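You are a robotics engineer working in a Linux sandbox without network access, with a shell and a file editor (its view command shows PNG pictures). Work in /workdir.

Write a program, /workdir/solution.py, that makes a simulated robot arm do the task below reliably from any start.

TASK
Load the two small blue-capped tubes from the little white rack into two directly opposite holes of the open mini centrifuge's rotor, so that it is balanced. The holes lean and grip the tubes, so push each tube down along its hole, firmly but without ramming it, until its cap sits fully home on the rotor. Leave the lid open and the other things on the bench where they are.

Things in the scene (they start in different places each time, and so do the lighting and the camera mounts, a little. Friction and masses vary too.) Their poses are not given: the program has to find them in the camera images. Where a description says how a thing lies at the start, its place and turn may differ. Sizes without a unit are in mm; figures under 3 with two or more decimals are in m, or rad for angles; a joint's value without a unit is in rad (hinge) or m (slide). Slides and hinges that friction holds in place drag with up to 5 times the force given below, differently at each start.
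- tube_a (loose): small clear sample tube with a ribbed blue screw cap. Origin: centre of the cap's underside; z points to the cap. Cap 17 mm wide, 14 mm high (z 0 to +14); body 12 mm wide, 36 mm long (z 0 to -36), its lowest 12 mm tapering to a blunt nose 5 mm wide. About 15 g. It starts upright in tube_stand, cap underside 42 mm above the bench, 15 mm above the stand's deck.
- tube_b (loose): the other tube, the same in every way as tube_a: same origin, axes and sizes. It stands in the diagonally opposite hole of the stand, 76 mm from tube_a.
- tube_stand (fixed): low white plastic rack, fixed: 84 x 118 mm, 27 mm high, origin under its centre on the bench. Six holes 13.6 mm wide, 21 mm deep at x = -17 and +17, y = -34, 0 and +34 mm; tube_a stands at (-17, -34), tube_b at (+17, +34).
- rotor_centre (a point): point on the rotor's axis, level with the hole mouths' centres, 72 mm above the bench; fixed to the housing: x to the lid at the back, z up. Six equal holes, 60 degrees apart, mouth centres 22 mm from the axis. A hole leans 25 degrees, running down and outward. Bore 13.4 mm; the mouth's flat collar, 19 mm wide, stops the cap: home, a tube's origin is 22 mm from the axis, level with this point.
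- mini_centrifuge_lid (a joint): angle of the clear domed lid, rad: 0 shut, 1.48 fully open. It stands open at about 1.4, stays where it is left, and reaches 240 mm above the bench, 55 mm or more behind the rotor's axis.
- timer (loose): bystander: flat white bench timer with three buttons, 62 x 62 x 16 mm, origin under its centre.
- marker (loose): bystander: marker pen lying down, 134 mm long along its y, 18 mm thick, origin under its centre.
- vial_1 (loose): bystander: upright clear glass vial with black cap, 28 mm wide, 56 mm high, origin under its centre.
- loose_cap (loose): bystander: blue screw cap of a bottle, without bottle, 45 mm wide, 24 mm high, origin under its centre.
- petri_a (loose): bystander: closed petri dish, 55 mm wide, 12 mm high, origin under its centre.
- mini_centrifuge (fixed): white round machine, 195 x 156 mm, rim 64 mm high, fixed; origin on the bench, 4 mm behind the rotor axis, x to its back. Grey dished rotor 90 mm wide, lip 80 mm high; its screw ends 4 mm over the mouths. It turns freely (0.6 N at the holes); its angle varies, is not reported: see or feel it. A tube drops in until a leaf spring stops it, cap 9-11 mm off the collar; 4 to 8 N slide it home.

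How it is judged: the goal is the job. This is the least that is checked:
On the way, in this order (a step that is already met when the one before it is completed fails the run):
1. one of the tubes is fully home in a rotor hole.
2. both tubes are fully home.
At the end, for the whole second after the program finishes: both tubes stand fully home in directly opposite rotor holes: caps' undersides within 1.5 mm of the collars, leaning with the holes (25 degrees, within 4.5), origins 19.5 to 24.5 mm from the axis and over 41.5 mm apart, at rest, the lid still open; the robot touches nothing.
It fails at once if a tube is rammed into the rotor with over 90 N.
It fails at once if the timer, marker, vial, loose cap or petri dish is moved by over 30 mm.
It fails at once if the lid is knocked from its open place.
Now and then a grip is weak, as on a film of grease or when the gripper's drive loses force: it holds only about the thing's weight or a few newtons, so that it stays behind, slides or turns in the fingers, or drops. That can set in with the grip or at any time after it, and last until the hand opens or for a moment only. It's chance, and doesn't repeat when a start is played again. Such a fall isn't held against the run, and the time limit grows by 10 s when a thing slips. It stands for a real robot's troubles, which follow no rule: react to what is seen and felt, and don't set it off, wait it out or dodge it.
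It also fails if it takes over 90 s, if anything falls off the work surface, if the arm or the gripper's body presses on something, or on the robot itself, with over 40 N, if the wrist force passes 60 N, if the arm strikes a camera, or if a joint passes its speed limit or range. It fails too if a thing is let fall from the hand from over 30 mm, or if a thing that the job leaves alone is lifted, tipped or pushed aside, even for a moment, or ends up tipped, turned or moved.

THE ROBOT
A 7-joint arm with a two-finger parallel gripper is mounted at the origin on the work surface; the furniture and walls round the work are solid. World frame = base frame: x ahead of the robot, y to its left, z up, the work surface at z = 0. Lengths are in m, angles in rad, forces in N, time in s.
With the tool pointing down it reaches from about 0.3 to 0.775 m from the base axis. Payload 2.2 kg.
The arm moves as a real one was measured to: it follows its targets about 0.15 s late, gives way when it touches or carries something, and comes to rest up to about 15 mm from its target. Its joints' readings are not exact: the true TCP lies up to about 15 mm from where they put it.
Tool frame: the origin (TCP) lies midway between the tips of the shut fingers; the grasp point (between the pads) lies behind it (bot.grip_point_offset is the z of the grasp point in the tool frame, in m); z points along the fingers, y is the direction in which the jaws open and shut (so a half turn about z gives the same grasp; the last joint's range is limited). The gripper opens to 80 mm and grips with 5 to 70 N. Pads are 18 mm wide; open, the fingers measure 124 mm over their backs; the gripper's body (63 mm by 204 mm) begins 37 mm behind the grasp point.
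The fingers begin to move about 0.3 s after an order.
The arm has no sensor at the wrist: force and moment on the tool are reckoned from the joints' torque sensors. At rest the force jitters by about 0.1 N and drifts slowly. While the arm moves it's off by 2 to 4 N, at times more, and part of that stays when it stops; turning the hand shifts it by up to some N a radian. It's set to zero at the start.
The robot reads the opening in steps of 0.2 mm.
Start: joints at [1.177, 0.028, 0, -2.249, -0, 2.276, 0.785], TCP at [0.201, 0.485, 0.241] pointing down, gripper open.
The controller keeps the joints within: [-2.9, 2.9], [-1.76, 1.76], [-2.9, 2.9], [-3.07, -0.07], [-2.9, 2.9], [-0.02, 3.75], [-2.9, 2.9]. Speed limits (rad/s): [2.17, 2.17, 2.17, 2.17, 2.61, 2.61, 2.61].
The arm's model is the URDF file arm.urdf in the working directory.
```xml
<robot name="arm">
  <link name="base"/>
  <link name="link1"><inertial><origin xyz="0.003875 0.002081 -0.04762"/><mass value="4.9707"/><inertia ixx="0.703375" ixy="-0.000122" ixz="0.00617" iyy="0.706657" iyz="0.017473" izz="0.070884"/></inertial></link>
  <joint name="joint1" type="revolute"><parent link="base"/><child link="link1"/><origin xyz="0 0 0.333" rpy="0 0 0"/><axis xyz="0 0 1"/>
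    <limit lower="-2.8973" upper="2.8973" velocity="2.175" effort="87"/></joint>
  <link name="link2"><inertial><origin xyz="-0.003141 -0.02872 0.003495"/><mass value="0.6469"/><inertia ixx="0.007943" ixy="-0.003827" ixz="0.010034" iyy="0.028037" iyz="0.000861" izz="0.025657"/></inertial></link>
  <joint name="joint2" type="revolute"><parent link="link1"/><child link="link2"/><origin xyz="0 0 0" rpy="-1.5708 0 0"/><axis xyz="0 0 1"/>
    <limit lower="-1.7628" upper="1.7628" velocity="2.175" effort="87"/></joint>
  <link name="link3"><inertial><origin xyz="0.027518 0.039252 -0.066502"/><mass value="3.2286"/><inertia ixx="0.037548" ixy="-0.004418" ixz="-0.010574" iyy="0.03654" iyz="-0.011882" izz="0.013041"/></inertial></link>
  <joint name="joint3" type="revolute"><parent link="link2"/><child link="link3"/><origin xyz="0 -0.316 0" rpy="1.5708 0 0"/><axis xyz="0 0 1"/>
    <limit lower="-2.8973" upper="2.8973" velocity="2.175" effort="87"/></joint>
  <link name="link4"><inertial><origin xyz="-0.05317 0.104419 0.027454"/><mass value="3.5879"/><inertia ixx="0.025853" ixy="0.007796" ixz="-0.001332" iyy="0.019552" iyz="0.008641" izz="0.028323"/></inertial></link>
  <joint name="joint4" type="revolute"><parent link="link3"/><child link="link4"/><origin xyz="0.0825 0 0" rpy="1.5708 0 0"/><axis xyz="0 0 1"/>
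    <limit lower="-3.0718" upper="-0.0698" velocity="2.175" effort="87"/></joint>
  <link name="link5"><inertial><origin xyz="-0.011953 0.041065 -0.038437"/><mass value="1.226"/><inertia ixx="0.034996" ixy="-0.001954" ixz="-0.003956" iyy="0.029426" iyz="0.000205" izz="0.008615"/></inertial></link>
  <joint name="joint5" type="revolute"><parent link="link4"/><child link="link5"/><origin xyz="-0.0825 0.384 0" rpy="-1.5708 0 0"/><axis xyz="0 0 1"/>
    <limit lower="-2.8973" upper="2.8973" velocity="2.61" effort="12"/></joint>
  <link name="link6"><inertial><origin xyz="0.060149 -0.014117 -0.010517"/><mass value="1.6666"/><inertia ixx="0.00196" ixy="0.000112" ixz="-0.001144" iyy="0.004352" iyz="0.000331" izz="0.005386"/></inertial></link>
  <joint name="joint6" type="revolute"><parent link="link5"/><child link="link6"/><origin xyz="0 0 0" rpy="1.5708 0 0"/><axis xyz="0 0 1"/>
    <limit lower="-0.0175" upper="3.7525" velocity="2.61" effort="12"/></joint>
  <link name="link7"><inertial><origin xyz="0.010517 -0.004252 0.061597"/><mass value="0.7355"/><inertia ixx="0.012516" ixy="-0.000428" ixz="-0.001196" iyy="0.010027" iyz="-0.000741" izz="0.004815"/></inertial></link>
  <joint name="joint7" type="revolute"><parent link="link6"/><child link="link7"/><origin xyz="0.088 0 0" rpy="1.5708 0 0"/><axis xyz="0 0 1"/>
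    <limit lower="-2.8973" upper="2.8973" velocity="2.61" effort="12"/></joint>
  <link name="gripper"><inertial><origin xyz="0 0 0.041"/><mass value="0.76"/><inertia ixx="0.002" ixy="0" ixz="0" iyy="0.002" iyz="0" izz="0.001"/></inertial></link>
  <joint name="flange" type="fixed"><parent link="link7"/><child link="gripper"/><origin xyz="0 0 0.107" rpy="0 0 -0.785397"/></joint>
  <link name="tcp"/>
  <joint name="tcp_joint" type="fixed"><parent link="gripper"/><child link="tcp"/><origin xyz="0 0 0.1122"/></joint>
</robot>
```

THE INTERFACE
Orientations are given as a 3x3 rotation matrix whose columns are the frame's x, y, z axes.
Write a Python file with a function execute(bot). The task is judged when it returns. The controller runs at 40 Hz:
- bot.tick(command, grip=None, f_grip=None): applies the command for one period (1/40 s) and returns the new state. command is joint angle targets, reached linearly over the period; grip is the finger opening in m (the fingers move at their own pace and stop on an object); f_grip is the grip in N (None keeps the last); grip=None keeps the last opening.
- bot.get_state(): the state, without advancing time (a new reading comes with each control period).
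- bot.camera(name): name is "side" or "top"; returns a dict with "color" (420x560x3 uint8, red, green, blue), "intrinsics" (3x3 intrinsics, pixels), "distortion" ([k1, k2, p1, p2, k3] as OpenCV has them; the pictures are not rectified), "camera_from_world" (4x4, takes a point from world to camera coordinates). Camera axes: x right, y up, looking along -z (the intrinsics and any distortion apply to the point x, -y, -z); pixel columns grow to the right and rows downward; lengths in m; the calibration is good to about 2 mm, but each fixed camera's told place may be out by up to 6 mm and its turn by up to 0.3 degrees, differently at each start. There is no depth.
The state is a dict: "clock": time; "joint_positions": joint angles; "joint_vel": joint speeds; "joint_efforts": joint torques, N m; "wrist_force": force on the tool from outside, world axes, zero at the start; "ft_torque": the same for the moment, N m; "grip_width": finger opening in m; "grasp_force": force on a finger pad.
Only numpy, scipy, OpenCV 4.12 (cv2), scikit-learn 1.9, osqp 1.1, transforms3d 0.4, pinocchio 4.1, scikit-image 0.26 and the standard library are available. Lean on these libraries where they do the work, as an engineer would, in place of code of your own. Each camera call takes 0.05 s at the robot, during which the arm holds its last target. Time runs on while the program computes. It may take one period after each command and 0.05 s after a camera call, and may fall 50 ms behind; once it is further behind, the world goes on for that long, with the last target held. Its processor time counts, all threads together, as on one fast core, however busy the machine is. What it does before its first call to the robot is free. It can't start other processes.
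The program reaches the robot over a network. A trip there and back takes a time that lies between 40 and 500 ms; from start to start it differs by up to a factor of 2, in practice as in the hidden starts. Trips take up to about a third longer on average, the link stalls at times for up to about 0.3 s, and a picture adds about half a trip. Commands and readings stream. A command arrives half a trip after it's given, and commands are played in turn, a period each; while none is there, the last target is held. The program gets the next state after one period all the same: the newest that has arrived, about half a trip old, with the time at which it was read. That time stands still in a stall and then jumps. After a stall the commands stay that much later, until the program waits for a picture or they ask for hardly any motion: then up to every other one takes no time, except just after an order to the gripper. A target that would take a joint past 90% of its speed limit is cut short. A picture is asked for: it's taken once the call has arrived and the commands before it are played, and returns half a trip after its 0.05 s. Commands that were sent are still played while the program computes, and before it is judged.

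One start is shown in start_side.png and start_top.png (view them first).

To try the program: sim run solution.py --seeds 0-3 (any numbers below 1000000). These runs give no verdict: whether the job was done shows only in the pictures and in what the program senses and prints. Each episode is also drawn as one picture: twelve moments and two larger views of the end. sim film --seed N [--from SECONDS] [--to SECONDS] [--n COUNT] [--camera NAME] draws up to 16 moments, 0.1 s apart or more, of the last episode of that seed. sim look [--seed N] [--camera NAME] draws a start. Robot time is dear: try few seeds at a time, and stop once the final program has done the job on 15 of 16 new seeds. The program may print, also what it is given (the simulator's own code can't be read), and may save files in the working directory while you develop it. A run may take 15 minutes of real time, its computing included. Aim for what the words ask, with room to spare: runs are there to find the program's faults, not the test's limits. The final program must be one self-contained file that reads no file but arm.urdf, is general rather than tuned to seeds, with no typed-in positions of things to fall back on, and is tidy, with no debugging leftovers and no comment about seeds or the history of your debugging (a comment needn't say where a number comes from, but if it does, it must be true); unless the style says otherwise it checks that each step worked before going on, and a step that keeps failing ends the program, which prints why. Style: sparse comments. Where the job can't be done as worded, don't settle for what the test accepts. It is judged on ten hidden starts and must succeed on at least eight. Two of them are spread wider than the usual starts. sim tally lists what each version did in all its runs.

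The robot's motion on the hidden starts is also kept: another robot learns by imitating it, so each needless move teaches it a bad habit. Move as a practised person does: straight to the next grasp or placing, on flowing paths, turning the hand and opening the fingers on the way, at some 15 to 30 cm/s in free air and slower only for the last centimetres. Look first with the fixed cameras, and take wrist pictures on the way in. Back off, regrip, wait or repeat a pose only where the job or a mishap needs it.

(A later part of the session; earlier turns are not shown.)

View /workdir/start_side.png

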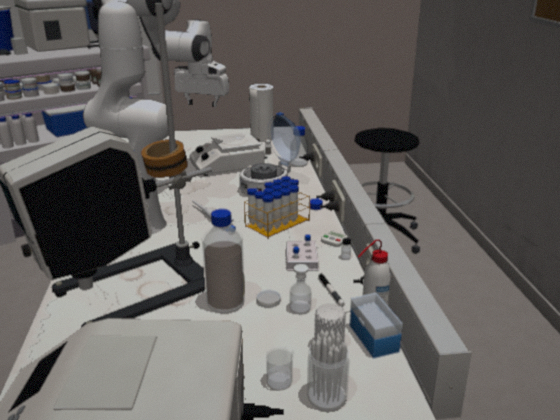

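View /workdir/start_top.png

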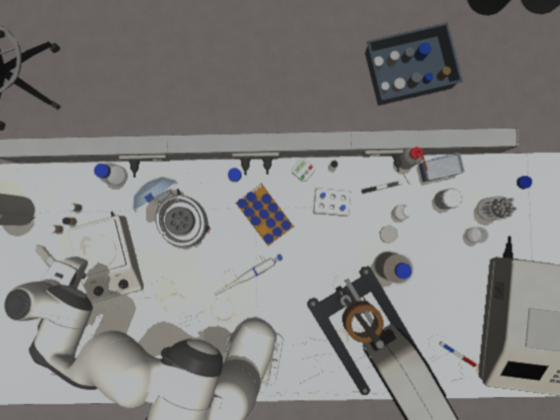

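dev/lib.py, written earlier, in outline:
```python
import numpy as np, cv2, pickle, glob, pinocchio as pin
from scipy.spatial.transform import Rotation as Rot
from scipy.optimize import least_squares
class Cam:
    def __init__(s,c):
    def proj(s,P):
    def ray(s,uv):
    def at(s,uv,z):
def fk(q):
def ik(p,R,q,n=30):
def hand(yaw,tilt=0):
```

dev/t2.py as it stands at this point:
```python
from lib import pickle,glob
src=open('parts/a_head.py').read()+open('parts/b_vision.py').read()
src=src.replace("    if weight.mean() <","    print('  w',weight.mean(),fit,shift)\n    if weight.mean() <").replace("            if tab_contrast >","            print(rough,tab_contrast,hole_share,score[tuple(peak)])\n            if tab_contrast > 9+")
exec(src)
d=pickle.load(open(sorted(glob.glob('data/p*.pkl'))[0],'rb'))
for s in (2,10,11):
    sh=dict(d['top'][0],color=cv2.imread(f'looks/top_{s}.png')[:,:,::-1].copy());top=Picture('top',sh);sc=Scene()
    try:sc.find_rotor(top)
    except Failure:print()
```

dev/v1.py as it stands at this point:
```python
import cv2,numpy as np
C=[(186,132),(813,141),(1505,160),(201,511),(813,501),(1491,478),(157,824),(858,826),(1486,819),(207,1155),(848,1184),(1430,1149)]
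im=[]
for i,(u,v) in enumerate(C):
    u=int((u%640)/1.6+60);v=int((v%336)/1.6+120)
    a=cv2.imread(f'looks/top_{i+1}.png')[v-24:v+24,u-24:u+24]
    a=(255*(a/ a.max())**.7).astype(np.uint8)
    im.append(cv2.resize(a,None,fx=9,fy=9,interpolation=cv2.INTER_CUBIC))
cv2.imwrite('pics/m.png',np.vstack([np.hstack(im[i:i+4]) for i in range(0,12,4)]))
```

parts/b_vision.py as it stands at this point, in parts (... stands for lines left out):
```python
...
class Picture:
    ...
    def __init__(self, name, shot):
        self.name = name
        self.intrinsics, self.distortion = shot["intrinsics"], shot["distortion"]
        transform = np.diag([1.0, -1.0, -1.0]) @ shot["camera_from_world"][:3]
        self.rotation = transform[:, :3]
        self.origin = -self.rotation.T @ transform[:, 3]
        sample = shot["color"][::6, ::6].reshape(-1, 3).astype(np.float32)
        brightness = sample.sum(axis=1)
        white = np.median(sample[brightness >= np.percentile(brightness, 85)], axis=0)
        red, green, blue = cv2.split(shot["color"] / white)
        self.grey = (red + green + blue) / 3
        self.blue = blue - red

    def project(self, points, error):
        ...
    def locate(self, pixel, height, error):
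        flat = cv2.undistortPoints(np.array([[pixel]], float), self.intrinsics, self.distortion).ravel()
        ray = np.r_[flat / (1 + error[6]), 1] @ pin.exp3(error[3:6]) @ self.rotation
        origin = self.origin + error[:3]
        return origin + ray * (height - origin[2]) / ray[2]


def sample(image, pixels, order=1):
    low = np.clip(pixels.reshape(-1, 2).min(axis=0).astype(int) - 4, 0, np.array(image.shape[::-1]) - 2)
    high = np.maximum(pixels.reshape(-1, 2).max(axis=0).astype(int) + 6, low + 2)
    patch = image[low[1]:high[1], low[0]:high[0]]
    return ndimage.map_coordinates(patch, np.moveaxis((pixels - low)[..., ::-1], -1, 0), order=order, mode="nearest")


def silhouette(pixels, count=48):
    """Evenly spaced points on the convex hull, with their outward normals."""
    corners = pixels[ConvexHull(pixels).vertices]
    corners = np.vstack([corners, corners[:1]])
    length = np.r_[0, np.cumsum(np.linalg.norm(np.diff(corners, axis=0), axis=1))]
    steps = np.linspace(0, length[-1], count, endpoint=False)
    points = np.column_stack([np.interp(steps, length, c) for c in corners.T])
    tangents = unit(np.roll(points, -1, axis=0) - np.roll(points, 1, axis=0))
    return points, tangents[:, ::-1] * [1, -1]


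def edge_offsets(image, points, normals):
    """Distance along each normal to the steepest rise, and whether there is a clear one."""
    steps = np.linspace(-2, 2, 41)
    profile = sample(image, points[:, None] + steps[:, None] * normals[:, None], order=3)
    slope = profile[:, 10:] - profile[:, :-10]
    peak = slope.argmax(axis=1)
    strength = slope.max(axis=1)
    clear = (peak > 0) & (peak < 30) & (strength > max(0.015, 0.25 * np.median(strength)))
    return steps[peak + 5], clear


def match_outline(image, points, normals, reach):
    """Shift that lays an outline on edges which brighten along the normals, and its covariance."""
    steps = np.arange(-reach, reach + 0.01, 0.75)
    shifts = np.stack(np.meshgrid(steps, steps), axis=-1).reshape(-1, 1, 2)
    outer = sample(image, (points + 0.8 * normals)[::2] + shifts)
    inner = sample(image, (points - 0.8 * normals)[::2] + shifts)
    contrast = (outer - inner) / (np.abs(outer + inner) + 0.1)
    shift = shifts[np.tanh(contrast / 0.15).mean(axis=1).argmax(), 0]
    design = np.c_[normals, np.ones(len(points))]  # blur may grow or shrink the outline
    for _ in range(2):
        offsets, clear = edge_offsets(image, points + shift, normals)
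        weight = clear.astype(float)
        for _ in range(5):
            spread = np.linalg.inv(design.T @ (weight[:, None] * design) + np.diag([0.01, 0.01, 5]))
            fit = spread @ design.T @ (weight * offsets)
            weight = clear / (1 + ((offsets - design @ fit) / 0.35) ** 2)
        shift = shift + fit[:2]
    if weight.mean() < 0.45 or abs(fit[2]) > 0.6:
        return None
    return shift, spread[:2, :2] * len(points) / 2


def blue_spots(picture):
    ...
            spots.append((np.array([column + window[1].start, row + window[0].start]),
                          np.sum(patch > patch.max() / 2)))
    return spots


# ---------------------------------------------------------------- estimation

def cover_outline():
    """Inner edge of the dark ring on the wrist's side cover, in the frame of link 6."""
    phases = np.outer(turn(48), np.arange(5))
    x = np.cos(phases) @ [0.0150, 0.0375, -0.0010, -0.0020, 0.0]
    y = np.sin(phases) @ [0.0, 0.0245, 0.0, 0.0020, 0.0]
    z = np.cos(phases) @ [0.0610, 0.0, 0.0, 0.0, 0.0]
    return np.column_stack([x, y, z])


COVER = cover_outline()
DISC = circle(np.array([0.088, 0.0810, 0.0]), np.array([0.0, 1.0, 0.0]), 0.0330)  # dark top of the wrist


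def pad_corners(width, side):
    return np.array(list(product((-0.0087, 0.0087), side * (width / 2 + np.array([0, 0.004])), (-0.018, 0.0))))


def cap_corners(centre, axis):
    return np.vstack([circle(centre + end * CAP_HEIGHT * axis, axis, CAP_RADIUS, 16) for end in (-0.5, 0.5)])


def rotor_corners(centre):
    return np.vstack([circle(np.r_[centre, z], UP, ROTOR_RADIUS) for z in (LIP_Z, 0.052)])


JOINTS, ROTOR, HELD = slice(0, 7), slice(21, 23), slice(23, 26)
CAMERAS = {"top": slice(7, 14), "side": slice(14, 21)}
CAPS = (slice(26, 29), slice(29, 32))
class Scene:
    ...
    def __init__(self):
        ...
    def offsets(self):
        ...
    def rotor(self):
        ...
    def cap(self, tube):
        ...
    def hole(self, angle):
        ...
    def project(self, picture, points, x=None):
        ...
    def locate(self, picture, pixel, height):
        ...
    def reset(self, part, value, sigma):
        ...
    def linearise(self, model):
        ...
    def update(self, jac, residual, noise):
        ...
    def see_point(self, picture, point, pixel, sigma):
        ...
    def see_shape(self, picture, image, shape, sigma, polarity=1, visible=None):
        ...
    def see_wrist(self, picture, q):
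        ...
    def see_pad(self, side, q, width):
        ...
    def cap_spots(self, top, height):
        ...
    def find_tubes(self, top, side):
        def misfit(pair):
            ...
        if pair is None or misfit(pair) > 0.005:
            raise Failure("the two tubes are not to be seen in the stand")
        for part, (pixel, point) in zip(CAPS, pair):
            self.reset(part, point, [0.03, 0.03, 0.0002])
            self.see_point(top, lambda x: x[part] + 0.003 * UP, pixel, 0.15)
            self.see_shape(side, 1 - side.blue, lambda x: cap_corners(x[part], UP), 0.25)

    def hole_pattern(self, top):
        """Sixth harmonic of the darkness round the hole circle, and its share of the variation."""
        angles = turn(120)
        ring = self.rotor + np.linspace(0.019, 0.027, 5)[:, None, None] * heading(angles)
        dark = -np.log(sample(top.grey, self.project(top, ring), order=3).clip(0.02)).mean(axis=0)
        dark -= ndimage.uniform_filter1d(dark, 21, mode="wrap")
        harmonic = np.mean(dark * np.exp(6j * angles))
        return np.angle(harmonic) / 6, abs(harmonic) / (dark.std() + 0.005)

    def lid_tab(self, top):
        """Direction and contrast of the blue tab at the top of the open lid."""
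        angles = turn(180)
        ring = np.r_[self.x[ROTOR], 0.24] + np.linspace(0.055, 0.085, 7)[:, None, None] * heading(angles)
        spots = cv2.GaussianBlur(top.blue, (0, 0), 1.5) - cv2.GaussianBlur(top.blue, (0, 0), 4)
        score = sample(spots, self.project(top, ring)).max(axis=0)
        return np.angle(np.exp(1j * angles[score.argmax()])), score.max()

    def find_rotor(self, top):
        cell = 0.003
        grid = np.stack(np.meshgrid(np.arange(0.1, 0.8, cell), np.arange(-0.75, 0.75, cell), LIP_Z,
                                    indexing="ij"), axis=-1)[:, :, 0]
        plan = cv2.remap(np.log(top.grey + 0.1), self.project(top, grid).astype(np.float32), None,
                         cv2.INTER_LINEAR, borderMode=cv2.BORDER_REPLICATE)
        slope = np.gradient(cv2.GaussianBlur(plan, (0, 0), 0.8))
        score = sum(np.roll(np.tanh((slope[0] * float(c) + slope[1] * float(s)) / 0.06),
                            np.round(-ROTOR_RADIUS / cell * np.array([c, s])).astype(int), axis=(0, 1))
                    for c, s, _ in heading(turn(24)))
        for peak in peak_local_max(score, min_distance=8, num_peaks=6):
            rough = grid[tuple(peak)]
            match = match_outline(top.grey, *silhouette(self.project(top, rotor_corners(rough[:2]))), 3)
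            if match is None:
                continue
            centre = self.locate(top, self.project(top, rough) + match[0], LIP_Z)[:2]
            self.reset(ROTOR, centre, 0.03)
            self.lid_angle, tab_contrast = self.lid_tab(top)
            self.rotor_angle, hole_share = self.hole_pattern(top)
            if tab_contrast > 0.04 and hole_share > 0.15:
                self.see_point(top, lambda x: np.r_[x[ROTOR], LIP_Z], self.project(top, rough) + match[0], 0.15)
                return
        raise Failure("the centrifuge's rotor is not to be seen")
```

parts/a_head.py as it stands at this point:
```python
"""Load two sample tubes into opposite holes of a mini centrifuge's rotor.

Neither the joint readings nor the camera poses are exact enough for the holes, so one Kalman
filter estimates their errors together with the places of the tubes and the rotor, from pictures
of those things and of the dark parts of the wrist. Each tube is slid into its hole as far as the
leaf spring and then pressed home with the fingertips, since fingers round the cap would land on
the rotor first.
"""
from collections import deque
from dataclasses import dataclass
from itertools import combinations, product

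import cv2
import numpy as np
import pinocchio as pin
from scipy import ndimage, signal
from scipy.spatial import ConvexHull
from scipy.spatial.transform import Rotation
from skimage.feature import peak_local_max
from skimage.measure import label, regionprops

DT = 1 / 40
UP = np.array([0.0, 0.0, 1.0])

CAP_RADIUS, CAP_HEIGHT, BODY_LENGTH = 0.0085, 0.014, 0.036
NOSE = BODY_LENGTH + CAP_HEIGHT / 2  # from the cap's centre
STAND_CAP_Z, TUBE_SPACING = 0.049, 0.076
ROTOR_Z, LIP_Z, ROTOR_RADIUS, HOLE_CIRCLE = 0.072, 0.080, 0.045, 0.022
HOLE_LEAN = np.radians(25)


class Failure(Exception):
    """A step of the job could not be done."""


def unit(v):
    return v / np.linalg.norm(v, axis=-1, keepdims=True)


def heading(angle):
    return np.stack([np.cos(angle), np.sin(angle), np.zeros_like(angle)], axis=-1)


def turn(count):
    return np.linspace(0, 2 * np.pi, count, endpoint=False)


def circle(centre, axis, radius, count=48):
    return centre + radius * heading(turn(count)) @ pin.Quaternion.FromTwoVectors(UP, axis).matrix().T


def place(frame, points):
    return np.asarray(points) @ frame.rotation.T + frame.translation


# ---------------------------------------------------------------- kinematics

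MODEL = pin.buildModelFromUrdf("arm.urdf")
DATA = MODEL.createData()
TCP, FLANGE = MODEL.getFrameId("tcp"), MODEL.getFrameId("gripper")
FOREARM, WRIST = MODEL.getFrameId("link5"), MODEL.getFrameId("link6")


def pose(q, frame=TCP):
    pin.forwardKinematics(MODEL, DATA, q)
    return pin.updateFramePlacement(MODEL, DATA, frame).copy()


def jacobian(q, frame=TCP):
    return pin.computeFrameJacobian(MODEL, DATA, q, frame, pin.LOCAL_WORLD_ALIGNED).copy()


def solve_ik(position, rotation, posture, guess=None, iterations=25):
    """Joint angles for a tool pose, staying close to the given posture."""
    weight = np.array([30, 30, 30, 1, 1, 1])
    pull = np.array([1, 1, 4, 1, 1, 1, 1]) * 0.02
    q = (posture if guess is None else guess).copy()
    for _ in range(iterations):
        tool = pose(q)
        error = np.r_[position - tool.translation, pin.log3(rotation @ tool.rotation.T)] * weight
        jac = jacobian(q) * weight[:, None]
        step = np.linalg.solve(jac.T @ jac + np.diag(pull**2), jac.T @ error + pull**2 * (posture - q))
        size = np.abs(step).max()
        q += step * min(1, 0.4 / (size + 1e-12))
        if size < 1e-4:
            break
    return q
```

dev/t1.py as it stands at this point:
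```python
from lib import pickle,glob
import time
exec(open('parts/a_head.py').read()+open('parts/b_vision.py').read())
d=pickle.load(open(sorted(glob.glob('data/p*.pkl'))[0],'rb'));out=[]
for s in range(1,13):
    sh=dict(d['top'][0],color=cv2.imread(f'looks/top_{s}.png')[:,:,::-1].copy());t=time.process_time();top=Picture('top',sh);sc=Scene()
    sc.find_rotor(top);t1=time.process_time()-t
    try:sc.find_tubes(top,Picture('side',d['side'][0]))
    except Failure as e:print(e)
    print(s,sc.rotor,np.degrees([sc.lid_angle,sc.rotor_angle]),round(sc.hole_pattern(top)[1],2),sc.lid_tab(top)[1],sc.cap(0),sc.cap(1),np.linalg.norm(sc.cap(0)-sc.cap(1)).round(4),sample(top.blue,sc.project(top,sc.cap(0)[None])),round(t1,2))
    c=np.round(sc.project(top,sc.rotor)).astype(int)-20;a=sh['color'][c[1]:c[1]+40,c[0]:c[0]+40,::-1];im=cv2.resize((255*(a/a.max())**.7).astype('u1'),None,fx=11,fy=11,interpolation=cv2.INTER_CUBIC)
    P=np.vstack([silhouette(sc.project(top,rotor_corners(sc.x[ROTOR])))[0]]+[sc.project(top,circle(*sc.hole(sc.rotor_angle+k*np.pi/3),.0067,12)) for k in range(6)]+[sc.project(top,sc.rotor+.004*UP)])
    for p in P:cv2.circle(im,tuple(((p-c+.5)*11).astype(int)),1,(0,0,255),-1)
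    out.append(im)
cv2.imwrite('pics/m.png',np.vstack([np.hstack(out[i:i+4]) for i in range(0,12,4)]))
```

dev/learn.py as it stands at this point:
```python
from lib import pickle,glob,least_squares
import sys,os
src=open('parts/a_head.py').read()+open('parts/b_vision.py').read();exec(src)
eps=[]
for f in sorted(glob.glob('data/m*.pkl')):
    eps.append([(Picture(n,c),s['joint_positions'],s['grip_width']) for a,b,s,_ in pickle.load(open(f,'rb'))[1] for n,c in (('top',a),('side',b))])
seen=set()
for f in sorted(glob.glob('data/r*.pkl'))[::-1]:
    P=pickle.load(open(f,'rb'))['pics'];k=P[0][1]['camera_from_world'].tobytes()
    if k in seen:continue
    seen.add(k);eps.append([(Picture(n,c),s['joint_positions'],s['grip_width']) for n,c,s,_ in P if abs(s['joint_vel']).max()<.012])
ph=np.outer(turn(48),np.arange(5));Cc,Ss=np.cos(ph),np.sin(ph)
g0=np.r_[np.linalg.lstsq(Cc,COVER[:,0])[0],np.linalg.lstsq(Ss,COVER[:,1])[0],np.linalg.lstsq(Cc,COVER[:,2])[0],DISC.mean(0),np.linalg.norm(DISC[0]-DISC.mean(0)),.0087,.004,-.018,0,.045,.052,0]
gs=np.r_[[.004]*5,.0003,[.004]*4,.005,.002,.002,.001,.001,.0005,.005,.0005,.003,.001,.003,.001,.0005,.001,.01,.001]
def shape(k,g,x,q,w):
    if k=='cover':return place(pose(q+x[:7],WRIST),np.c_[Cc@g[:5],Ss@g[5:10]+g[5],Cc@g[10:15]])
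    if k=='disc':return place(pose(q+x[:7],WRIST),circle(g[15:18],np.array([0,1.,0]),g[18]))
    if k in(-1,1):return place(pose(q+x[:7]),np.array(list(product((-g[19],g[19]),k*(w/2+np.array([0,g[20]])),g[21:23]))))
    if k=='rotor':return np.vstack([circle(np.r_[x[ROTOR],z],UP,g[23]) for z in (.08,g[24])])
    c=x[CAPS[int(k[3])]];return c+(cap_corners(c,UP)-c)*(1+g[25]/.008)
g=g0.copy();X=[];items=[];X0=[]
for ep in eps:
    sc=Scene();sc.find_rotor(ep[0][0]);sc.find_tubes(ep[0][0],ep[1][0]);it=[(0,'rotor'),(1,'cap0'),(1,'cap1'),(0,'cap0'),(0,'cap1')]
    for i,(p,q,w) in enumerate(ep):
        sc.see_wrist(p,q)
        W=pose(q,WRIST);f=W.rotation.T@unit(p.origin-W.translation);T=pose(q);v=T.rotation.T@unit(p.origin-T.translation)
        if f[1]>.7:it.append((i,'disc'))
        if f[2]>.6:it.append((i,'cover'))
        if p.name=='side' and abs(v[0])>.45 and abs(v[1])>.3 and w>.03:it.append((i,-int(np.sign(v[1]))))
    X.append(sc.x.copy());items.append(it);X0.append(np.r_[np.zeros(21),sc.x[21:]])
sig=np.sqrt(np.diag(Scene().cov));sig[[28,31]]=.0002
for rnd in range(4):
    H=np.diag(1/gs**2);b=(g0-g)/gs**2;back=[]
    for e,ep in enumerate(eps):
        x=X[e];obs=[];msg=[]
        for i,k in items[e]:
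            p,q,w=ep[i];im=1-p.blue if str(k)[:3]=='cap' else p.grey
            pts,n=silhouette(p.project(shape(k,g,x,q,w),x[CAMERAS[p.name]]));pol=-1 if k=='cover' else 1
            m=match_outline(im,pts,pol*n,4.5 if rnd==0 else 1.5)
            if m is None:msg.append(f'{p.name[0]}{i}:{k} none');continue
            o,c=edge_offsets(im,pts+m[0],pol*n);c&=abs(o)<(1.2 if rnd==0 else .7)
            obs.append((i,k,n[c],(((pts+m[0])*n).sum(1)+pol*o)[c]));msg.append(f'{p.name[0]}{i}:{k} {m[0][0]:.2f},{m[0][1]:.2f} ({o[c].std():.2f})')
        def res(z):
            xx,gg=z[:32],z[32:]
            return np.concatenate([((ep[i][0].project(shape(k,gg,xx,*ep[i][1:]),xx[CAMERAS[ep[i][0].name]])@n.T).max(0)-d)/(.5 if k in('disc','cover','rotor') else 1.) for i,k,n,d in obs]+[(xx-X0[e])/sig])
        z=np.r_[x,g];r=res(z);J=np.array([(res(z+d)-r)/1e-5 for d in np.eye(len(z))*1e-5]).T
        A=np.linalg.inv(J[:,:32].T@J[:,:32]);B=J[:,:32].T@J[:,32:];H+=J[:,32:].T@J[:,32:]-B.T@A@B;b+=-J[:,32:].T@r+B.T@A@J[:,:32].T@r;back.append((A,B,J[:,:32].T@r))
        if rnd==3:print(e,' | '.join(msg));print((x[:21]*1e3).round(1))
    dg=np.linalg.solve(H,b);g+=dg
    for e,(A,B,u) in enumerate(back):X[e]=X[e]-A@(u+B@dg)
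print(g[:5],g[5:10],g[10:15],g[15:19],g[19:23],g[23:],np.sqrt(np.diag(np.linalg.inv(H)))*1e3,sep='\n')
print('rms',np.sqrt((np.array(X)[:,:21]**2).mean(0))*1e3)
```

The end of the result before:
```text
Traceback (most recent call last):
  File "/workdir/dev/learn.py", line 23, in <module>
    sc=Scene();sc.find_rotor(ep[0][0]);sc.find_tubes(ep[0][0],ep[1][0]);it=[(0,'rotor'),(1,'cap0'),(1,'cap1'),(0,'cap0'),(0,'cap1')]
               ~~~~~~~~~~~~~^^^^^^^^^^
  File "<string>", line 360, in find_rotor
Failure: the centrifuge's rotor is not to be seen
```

```bash
cd /workdir; cp start_top.png looks/top_13.png; python3 -c "
import pickle,glob,cv2
d=pickle.load(open(sorted(glob.glob('data/p*.pkl'))[0],'rb'));a=d['top'][0]['color'][:,:,::-1];cv2.imwrite('looks/top_0.png',a);cv2.imwrite('pics/m.png',cv2.resize(cv2.convertScaleAbs(a[185:250,145:210],alpha=1.6),None,fx=12,fy=12,interpolation=cv2.INTER_CUBIC))"; sed -i 's/(2,10,11)/(0,13)/' dev/t2.py; python3 dev/t2.py
```

View /workdir/pics/m.png

```text
  w 0.3985151392709249 [ 0.0435  0.0164 -0.1202] [-1.7709 -1.397 ]
  w 0.4038344525920232 [-0.0229  0.005  -0.0287] [1.6572 0.7644]
  w 0.2513173680840975 [-0.0138 -0.0285  0.2122] [-3.2156 -0.2529]
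  w 0.25646349336688495 [ 0.2394 -0.2586 -0.0256] [-1.0327  0.657 ]
  w 0.22130774274251538 [-0.0217 -0.0098 -0.0458] [ 0.677  -2.3583]
  w 0.2175658692890945 [0.0372 0.1089 0.0595] [1.0025 2.2747]

  w 0.8032364102565911 [-0.021   0.0148 -0.1608] [-0.8869  0.112 ]
[0.409 0.231 0.08 ] 0.16273552 0.5131734838409747 22.627274
  w 0.3946016720668384 [-0.0173 -0.0278 -0.1449] [ 0.4801 -0.9671]
  w 0.1893530581984777 [-0.0205 -0.0001  0.0075] [-1.1389  0.4178]
  w 0.17548414242095944 [ 0.3263 -0.0462 -0.1641] [-0.863   0.9901]
  w 0.18914603847678904 [-0.3667  0.0744 -0.0689] [-4.5082  2.6815]
  w 0.27468433785782836 [-0.0001 -0.0246 -0.0308] [ 1.4024 -1.2908]
```

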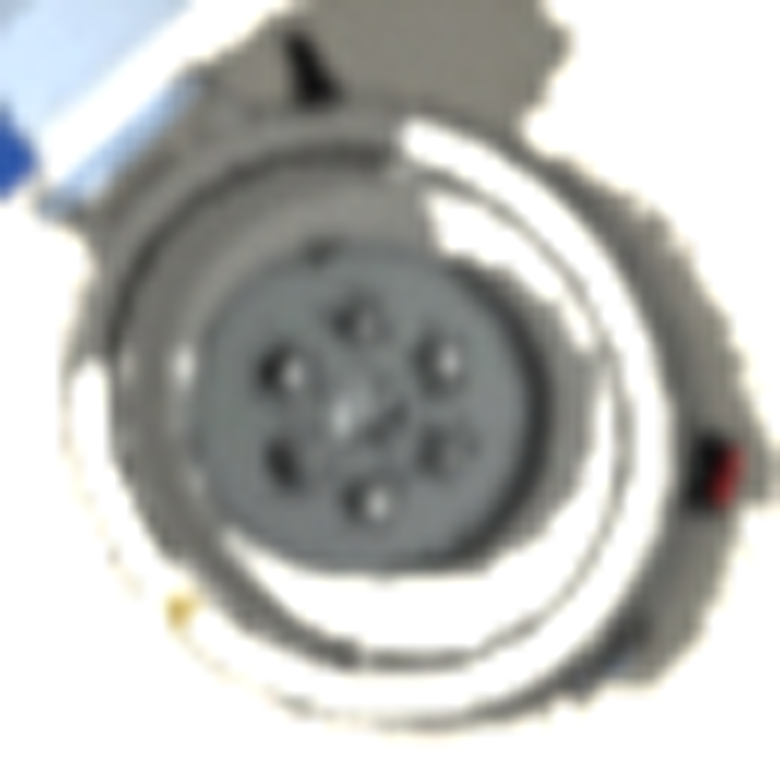

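```bash
cd /workdir; cat > dev/t3.py <<'E'
from lib import pickle,glob
exec(open('parts/a_head.py').read()+open('parts/b_vision.py').read())
d=pickle.load(open(sorted(glob.glob('data/p*.pkl'))[0],'rb'));acc=[]
r=np.arange(.03,.09,.0002)
for s in range(1,14):
    sh=dict(d['top'][0],color=cv2.imread(f'looks/top_{s}.png')[:,:,::-1].copy());top=Picture('top',sh);sc=Scene();sc.find_rotor(top)
    v=top.origin-sc.rotor;a=np.arctan2(v[1],v[0])+turn(360);print(round(np.hypot(*v[:2])/v[2],3),end=' ')
    f=lambda r:sample(top.grey,sc.project(top,np.r_[sc.x[ROTOR],.08]+r[:,None,None]*heading(a)),3)
    o,i=f(r+.001),f(r-.001);acc.append(np.tanh((o-i)/(o+i)/.1))
m=np.mean(acc,0);im=cv2.cvtColor(cv2.resize((128+127*m).astype('u1'),None,fx=3,fy=3),8)
for k in range(0,300,25):cv2.putText(im,'%d'%round(r[k]*1e3),(0,k*3+4),0,.5,(0,0,255));im[k*3,30::10]=(0,0,255)
cv2.imwrite('pics/m.png',im)
for a in range(0,360,30):
    p=np.roll(m,8-a,1)[:,:17].mean(1);print('\n',a,[(round(r[k]*1e3,1).item(),round(float(p[k]),2)) for k in signal.find_peaks(abs(p),height=.15)[0]],end='')
E
python3 dev/t3.py
```

View /workdir/pics/m.png

```text
0.234 0.247 0.174 0.204 0.243 0.2 0.267 0.186 0.204 0.2 0.193 0.277 0.22 
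 0 [(31.6, 0.23), (42.8, -0.84), (49.0, 0.97), (64.8, -0.64), (70.8, 0.55), (81.2, -0.84)]
 30 [(32.0, 0.16), (42.0, -0.78), (47.6, 0.97), (61.4, -0.68), (67.2, 0.69), (76.4, -0.89), (84.8, 0.77)]
 60 [(39.8, -0.49), (45.6, 0.91), (59.6, -0.79), (65.4, 0.84), (74.0, -0.88), (80.0, 0.85)]
 90 [(37.2, -0.23), (43.2, 0.87), (58.6, -0.82), (66.4, 0.79), (74.6, -0.5), (80.6, 0.29)]
 120 [(37.8, -0.17), (43.8, 0.83), (57.6, -0.84), (69.2, 0.78), (77.2, -0.43)]
 150 [(38.8, -0.28), (44.2, 0.88), (54.6, -0.82), (62.0, 0.25), (70.0, 0.71), (77.0, -0.37), (83.0, 0.15)]
 180 [(39.4, -0.31), (44.2, 0.84), (51.4, -0.76), (59.4, 0.35), (66.4, 0.7), (73.8, -0.23)]
 210 [(39.2, -0.25), (44.0, 0.7), (50.0, -0.73), (57.6, 0.41), (63.6, 0.81), (70.4, -0.39), (76.2, 0.35)]
 240 [(38.2, -0.17), (43.8, 0.83), (51.8, -0.85), (61.8, 0.7), (69.8, -0.16), (75.6, 0.35)]
 270 [(37.2, -0.16), (43.8, 0.78), (56.8, -0.77), (66.0, 0.8), (74.4, -0.54), (80.8, 0.51)]
 300 [(39.4, -0.43), (45.6, 0.87), (64.2, -0.72), (71.2, 0.78), (80.6, -0.74), (87.8, 0.64)]
 330 [(31.4, 0.16), (41.8, -0.75), (47.8, 0.96), (68.0, -0.76), (74.0, 0.76), (84.2, -0.91)]
```

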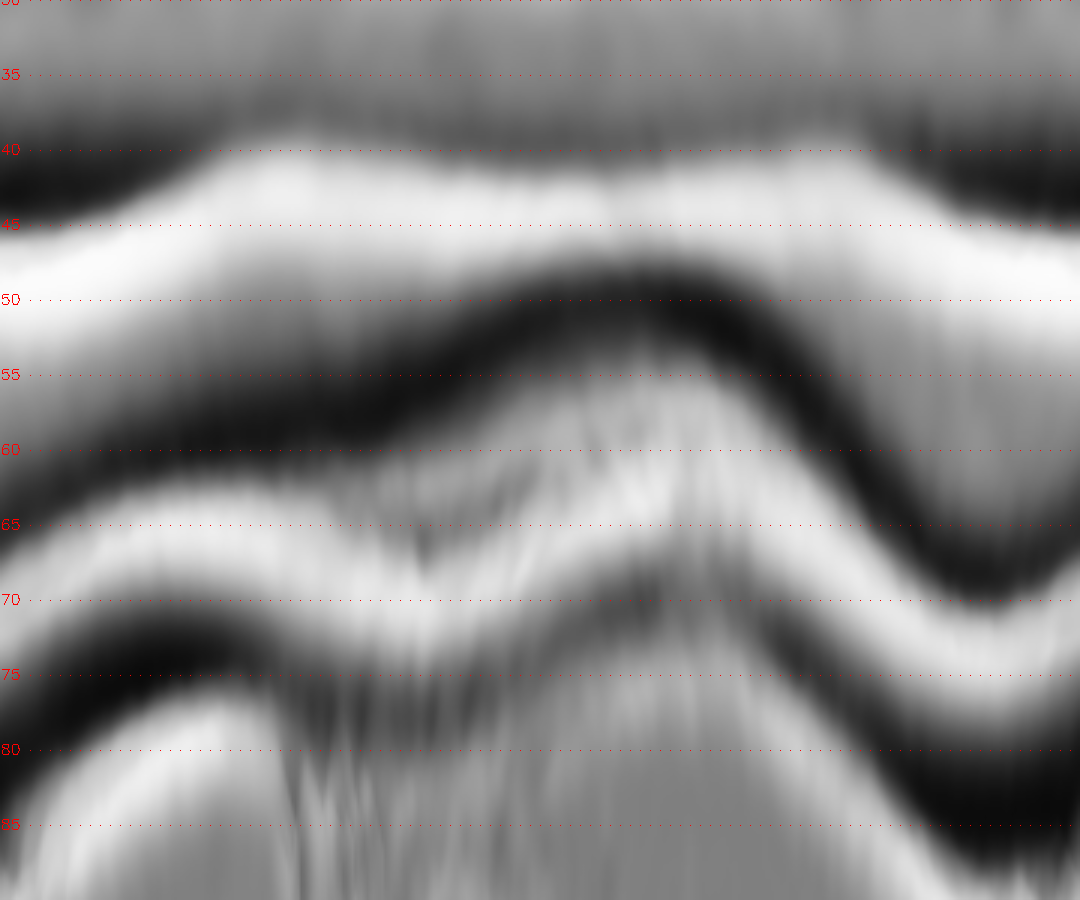

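```bash
cd /workdir; python3 - <<'E'
s=open('parts/b_vision.py').read()
a=s.index("    def hole_pattern")
s=s[:a]+'''    def find_rotor(self, top):
        """Search round every blue spot, as the tab on top of the open lid, for the centrifuge's edges."""
        spots = cv2.GaussianBlur(top.blue, (0, 0), 1.5) - cv2.GaussianBlur(top.blue, (0, 0), 4)
        angles, ring = turn(150), turn(16)
        reaches = np.arange(0.055, 0.088, 0.003)[:, None, None] * heading(angles)
        inner, outer = (np.concatenate([bowl_edge(edge, angles, ring, 0.002 * side) for edge in BOWL_EDGES], axis=1)
                        for side in (-1, 1))
        candidates = []
        for peak in peak_local_max(spots, min_distance=6, threshold_abs=0.06, num_peaks=30):
            tab = self.locate(top, peak[::-1], LID_TOP)
            if 0.3 < np.linalg.norm(tab[:2]) < 0.85:
                origin = np.r_[tab[:2], ROTOR_Z]
                pixel = self.project(top, origin)
                scale = (self.project(top, origin + 0.01 * np.eye(3)) - pixel) / 0.01
                dark, light = ((edge - ROTOR_Z * UP) @ scale + (pixel - reaches @ scale)[:, :, None]
                               for edge in (inner, outer))
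                score = edge_score(top.grey, dark, light)
                best = np.unravel_index(score.argmax(), score.shape)
                candidates.append((score[best], origin - reaches[best], angles[best[1]]))
        if not candidates:
            raise Failure("the centrifuge's lid is not to be seen")
        _, centre, self.lid_angle = max(candidates, key=lambda c: c[0])
        outlines = [silhouette(self.project(top, rotor_corners(centre[:2])), 96)]
        for edge in BOWL_EDGES[1:]:
            points, normals = silhouette(self.project(top, centre * [1, 1, 0] + bowl_edge(edge, self.lid_angle, turn(48))))
            outlines.append((points, edge[3] * normals))
        match = match_outline(top.grey, *np.concatenate(outlines, axis=1), 1.5)
        if match is None:
            raise Failure("the centrifuge's rotor is not to be seen")
        self.reset(ROTOR, centre[:2], 0.03)
        self.see_point(top, lambda x: np.r_[x[ROTOR], ROTOR_Z], self.project(top, centre) + match[0], 0.15)
        self.find_holes(top)

    def find_holes(self, top):
        """The rotor's angle, from the sixth harmonic of the darkness round the hole circle."""
        angles = turn(120)
        ring = self.rotor + np.linspace(0.019, 0.027, 5)[:, None, None] * heading(angles)
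        dark = -np.log(sample(top.grey, self.project(top, ring)).clip(0.02)).mean(axis=0)
        self.rotor_angle = np.angle(np.mean(dark * np.exp(6j * angles))) / 6


'''
a=s.index("def sample(");b=s.index("def silhouette")
s=s[:a]+'''def sample(image, pixels, method=cv2.INTER_LANCZOS4):
    grid = pixels.reshape(-1, *pixels.shape[-2:]).astype(np.float32)
    return cv2.remap(image, grid, None, method, borderMode=cv2.BORDER_REPLICATE).reshape(pixels.shape[:-1])


def edge_score(image, dark_pixels, light_pixels):
    dark, light = (sample(image, pixels, cv2.INTER_LINEAR) for pixels in (dark_pixels, light_pixels))
    return np.tanh((light - dark) / (np.abs(light + dark) + 0.1) / 0.12).mean(axis=-1)


'''+s[b:]
a=s.index("    outer = sample(image, (points");b=s.index("    design = ")
s=s[:a]+'''    score = edge_score(image, points - 0.8 * normals + shifts, points + 0.8 * normals + shifts)
    shift = shifts[score.argmax(), 0]
'''+s[b:]
s=s.replace(", order=3)",")").replace('''def rotor_corners''','''# Edges seen from above (the rotor's lip, the bowl's floor, the rim): half length, half width,
# height, and +1 where the picture brightens outwards.
BOWL_EDGES = ((0.0455, 0.0455, 0.068, 1), (0.062, 0.055, 0.050, -1), (0.072, 0.064, 0.064, 1))


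def bowl_edge(edge, lid_angle, phases, shift=0.0):
    length, width, height, polarity = edge
    back, across = (heading(lid_angle + quarter)[..., None, :] for quarter in (0, np.pi / 2))
    return ((length + polarity * shift) * np.cos(phases)[:, None] * back
            + (width + polarity * shift) * np.sin(phases)[:, None] * across + height * UP)


def rotor_corners''').replace('sample = shot["color"]','colours = shot["color"]').replace("sample.sum(","colours.sum(").replace("median(sample[","median(colours[")
open('parts/b_vision.py','w').write(s)
s=open('parts/a_head.py').read().replace("HOLE_LEAN = np.radians(25)\n","HOLE_LEAN = np.radians(25)\nLID_TOP = 0.24\n");open('parts/a_head.py','w').write(s)
s=open('dev/t1.py').read().replace("round(sc.hole_pattern(top)[1],2),sc.lid_tab(top)[1],","").replace("range(1,13)","[0,2,1]+list(range(3,14))")
s=s.replace("    for p in P:","""    row=[]
    for k,e in enumerate(BOWL_EDGES):
        W=rotor_corners(sc.x[ROTOR]) if k==0 else sc.rotor*[1,1,0]+bowl_edge(e,sc.lid_angle,turn(96));p,n=silhouette(sc.project(top,W),96);o,cl=edge_offsets(top.grey,p,n*e[3]);P=np.vstack([P,p[::2]])
        an=np.arctan2(-n[:,0],-n[:,1]);v=top.origin-sc.rotor;ac=an-np.arctan2(v[1],v[0]);al=an-sc.lid_angle
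        A=np.c_[an*0+1,np.cos(ac),np.sin(ac),np.cos(2*(al if k else ac)),np.sin(2*al)][cl];row.append(least_squares(lambda z:A@z-o[cl]*e[3]*3.1,np.zeros(5),loss='cauchy').x)
    rows.append(row)
    for p in P:""").replace("out=[]","out=[];rows=[]").replace("pickle,glob","pickle,glob,least_squares")+"print(np.mean(rows,0),np.std(rows,0),sep='\\n')\n"
open('dev/t1.py','w').write(s)
E
OMP_NUM_THREADS=1 python3 dev/t1.py
```

```text
0 [0.4148 0.2474 0.072 ] [48.      4.1236] [ 0.4735 -0.3102  0.049 ] [ 0.4258 -0.3693  0.049 ] 0.0759 [0.7601] 0.2
2 [0.4477 0.2666 0.072 ] [40.8    18.5982] [ 0.3865 -0.3105  0.049 ] [ 0.3717 -0.2371  0.049 ] 0.0749 [0.7141] 0.19
1 [0.4657 0.2415 0.072 ] [55.2    22.9853] [ 0.5401 -0.3096  0.049 ] [ 0.4931 -0.3694  0.049 ] 0.0761 [0.8318] 0.24
3 [0.4122 0.1618 0.072 ] [48.     19.3883] [ 0.556  -0.2991  0.049 ] [ 0.5214 -0.366   0.049 ] 0.0754 [0.7337] 0.24
4 [0.3801 0.2125 0.072 ] [ 38.4    -12.2853] [ 0.3942 -0.3384  0.049 ] [ 0.3762 -0.2644  0.049 ] 0.0761 [0.8043] 0.22
5 [0.3991 0.2691 0.072 ] [38.4    -4.4337] [ 0.4644 -0.3502  0.049 ] [ 0.4368 -0.2809  0.049 ] 0.0745 [0.778] 0.23
6 [0.4461 0.1934 0.072 ] [40.8    23.2008] [ 0.4295 -0.1936  0.049 ] [ 0.3863 -0.2553  0.049 ] 0.0754 [0.6791] 0.25
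7 [0.4262 0.3024 0.072 ] [55.2    -1.2368] [ 0.385  -0.1872  0.049 ] [ 0.3635 -0.2604  0.049 ] 0.0762 [0.8191] 0.23
8 [0.4206 0.1793 0.072 ] [48.      9.2567] [ 0.452  -0.1911  0.049 ] [ 0.4432 -0.2663  0.049 ] 0.0757 [0.6866] 0.19
9 [0.4416 0.2013 0.072 ] [48.     12.9259] [ 0.5419 -0.3463  0.049 ] [ 0.5129 -0.4156  0.049 ] 0.0752 [0.7043] 0.23
10 [0.4362 0.1965 0.072 ] [36.     24.8522] [ 0.4017 -0.2822  0.049 ] [ 0.3804 -0.211   0.049 ] 0.0743 [0.7311] 0.23
11 [0.3787 0.1944 0.072 ] [38.4    -0.5002] [ 0.4207 -0.2141  0.049 ] [ 0.3735 -0.2741  0.049 ] 0.0763 [0.8785] 0.24
12 [0.4481 0.3136 0.072 ] [33.6    -3.4341] [ 0.408  -0.2802  0.049 ] [ 0.3958 -0.2061  0.049 ] 0.0751 [0.7522] 0.28
13 [0.4089 0.2339 0.072 ] [ 40.8    -12.2302] [ 0.4935 -0.2158  0.049 ] [ 0.4538 -0.2793  0.049 ] 0.075 [0.6051] 0.26
[[-0.3396  0.0112 -0.0088 -0.0885  0.2868]
 [ 1.0356  1.0662 -0.2748 -0.2581 -0.9025]
 [ 1.0071 -1.3592 -0.0079  0.0783 -0.063 ]]
[[0.543  0.1564 0.1512 3.6793 3.6422]
 [0.6745 0.439  0.3066 0.1314 0.3304]
 [0.7901 0.1643 0.4189 0.2538 0.3124]]
```

```bash
cd /workdir; sed -i 's/(0.062, 0.055, 0.050, -1), (0.072, 0.064, 0.064, 1)/(0.063, 0.0565, 0.045, -1), (0.0733, 0.0653, 0.070, 1)/; s/^# Edges seen from above (the rotor.s lip, the bowl.s floor, the rim)/# Edges as they appear from above (the rotor, the bowl floor, the rim)/' parts/b_vision.py; OMP_NUM_THREADS=1 python3 dev/t1.py | tail -6;  OMP_NUM_THREADS=1 python3 dev/learn.py
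```

```text
[[-0.3505  0.0234  0.03    0.432  -0.2352]
 [ 0.0393  0.0455 -0.253   0.0203 -0.8831]
 [-0.5351 -0.058   0.0001  0.0713 -0.0527]]
[[0.5269 0.1423 0.1998 2.8111 2.807 ]
 [0.6745 0.4694 0.193  0.1404 0.3328]
 [0.7827 0.1491 0.2972 0.2736 0.3607]]
0 t0:rotor -0.05,0.01 (0.22) | s1:cap0 -0.06,-0.11 (0.26) | s1:cap1 -0.10,-0.24 (0.21) | t0:cap0 0.04,-0.01 (0.11) | t0:cap1 -0.00,-0.02 (0.11) | t0:disc none | s1:-1 -0.05,-0.19 (0.26) | t2:disc 0.10,-0.03 (0.28) | s3:cover 0.05,0.04 (0.19) | s3:-1 0.16,-0.22 (0.17) | t4:disc -0.12,-0.01 (0.25) | s5:cover 0.08,0.02 (0.19) | t6:disc none | t8:disc none | s9:-1 0.10,-0.07 (0.29) | t10:disc -0.02,0.05 (0.24) | s11:cover -0.07,0.01 (0.15) | t12:disc 0.03,0.28 (0.27) | s13:cover 0.04,0.07 (0.18) | s13:-1 -0.14,-0.04 (0.30) | t14:disc 0.01,-0.16 (0.22) | s15:cover 0.08,-0.02 (0.18) | t16:disc -0.12,-0.10 (0.24) | s17:cover -0.06,-0.05 (0.15) | t18:disc -0.15,-0.07 (0.22) | s19:cover -0.01,-0.01 (0.19)
[ 1.8 10.1  0.9 -2.5 11.4 -4.6  1.3 -2.7  0.   2.4  0.2 -0.7  2.1 -0.1 -0.9 -1.2  4.   2.3 -2.1  1.  -1. ]
[ 0.0147  0.037  -0.0019 -0.0018 -0.0006]
[-0.0004  0.0233 -0.0018  0.0013  0.0003]
[ 0.0524  0.0018 -0.0017  0.0002 -0.    ]
[ 0.0876  0.0772 -0.      0.0333]
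[ 0.009   0.008  -0.0175 -0.0009]
[ 0.0453  0.0543 -0.0018]
[1.4552 0.7956 1.7177 0.8836 0.7573 0.2762 0.511  1.0162 0.6633 0.5587 0.5179 0.3616 0.3786 0.3143 0.2816 0.4252 0.9668 0.4509 0.0819 0.569  1.1018 0.5721 0.4074 0.374
 5.3015 0.1877]
rms [ 1.4551 10.5049  0.9411  2.2406 10.6831  4.5069  1.3405  2.7267  0.2533  2.3907  0.1747  0.4972  2.052   0.125   0.7466  1.5692  3.9859  2.2819  2.118   1.1454  1.197 ]
```

```bash
cd /workdir; python3 - <<'E'
s=open('parts/b_vision.py').read()
a=s.index("def cover_outline");b=s.index("def pad_corners")
s=s[:a]+'''def loop(x, y, z):
    """Closed curve from the Fourier coefficients of its coordinates, given in mm."""
    return np.column_stack([np.polyval(c[::-1], np.exp(1j * turn(48))).real for c in (x, y, z)]) / 1000


# Outlines on link 6, fitted to pictures: the dark disc on top and the light plate in the side cover.
DISC = loop([87.6, 33.3, 0], [77.2, -5.0, 0], [0, 33.3j, 0j])
COVER = loop([14.7, 37.0, -1.9, -1.8], [0, 23.3j, -1.8j, 1.3j], [52.4, 1.8, -1.7])


'''+s[b:]
open('parts/b_vision.py','w').write(s)
s=open('dev/learn.py').read()
a=s.index("ph=np");b=s.index("    if k in(-1")
s=s[:a]+'''g0=np.r_[14.7,37,-1.9,-1.8,23.3,-1.8,1.3,52.4,1.8,-1.7, 87.6,33.3,0,77.2,-5,0,0,33.3,0, 8.7,6,-18,0,45,52,0]/1e3
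gs=np.r_[4,2,1,1,2,1,1,5,3,2, 3,1,.5,4,3,1,1,1,.5, 1,3,1,.5,1,10,1]/1e3
def shape(k,g,x,q,w):
    if k=='cover':return place(pose(q+x[:7],WRIST),1e3*loop(g[:4],np.r_[0,1j*g[4:7]],g[7:10]))
    if k=='disc':return place(pose(q+x[:7],WRIST),1e3*loop(g[10:13],g[13:16],np.r_[g[16],1j*g[17:19]]))
'''+s[b:]
s=s.replace("print(g[:5],g[5:10],g[10:15],g[15:19],","g=(g*1e3).round(1);print(g[:10],g[10:19],")
open('dev/learn.py','w').write(s)
E
OMP_NUM_THREADS=1 python3 dev/learn.py
cat > dev/v6.py <<'E'
from lib import *
d=pickle.load(open(sorted(glob.glob('data/p*.pkl'))[0],'rb'));c=d['top'][0]
Y,X=np.meshgrid(np.arange(.65,-.75,-.00075),np.arange(.7,.05,-.00075));out=[]
for z in (.11,):
    im=cv2.remap(c['color'][:,:,::-1],Cam(c).proj(np.dstack([X,Y,X*0+z])).astype('f4'),None,cv2.INTER_CUBIC)
    for x in np.arange(.1,.7,.05):
        for y in np.arange(-.7,.65,.05):
            p=(int((.65-y)/.00075),int((.7-x)/.00075));cv2.circle(im,p,2,(0,0,255),-1)
            if x<.11:cv2.putText(im,'%.2f'%y,p,0,.45,(0,255,255))
            if y>.59:cv2.putText(im,'%.2f'%x,p,0,.45,(0,255,255))
    out.append(im)
cv2.imwrite('pics/m.png',np.vstack(out))
E
python3 dev/v6.py
```

View /workdir/pics/m.png

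```text
0 t0:rotor -0.03,-0.02 (0.22) | s1:cap0 0.08,-0.01 (0.25) | s1:cap1 0.07,0.02 (0.21) | t0:cap0 -0.01,0.03 (0.11) | t0:cap1 0.07,-0.03 (0.11) | t0:disc 0.05,-0.12 (0.16) | s1:-1 -0.08,-0.31 (0.23) | t2:disc 0.13,0.03 (0.26) | s3:cover 0.01,0.03 (0.19) | s3:-1 0.09,-0.16 (0.15) | t4:disc 0.06,-0.16 (0.20) | s5:cover 0.04,-0.05 (0.19) | t6:disc -0.04,0.04 (0.23) | t8:disc none | s9:-1 0.15,-0.15 (0.25) | t10:disc -0.03,-0.01 (0.17) | s11:cover -0.08,-0.02 (0.17) | t12:disc 0.07,-0.02 (0.24) | s13:cover 0.01,0.04 (0.18) | s13:-1 -0.01,-0.07 (0.24) | t14:disc -0.08,0.04 (0.18) | s15:cover 0.06,-0.00 (0.18) | t16:disc -0.06,0.03 (0.20) | s17:cover -0.06,0.01 (0.14) | t18:disc -0.07,0.00 (0.20) | s19:cover -0.04,0.00 (0.18)
[ 1.6 11.4  0.8 -1.9 11.4 -2.3  1.2 -2.7 -0.4  0.9  0.5 -0.7  2.2  0.5 -0.7 -1.7  4.5  2.6 -1.9  0.3 -1.4]
[15.7 37.  -3.4 -1.8 23.  -2.5  1.3 52.5  1.7 -1.8]
[87.9 34.3  0.3 73.7 -7.3 -1.2  0.3 33.4 -0.4]
[  8.6   8.6 -17.5  -0.9]
[45.2 54.6 -1.8]
[0.7347 0.461  0.6377 0.5339 0.325  0.3325 0.37   0.5189 0.3166 0.3555 0.5633 0.1324 0.3543 0.8518 0.387  0.4081 0.5124 0.1074 0.3507 0.563  1.0932 0.5593 0.3997 0.3716
 5.2949 0.1882]
rms [ 1.2    11.4338  1.2891  1.9511 12.0836  2.2984  1.2159  2.7235  0.6482  0.9493  0.4509  0.4904  2.0257  0.515   0.6039  1.6922  4.1999  2.437   1.8834  0.5849  1.4291]
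```

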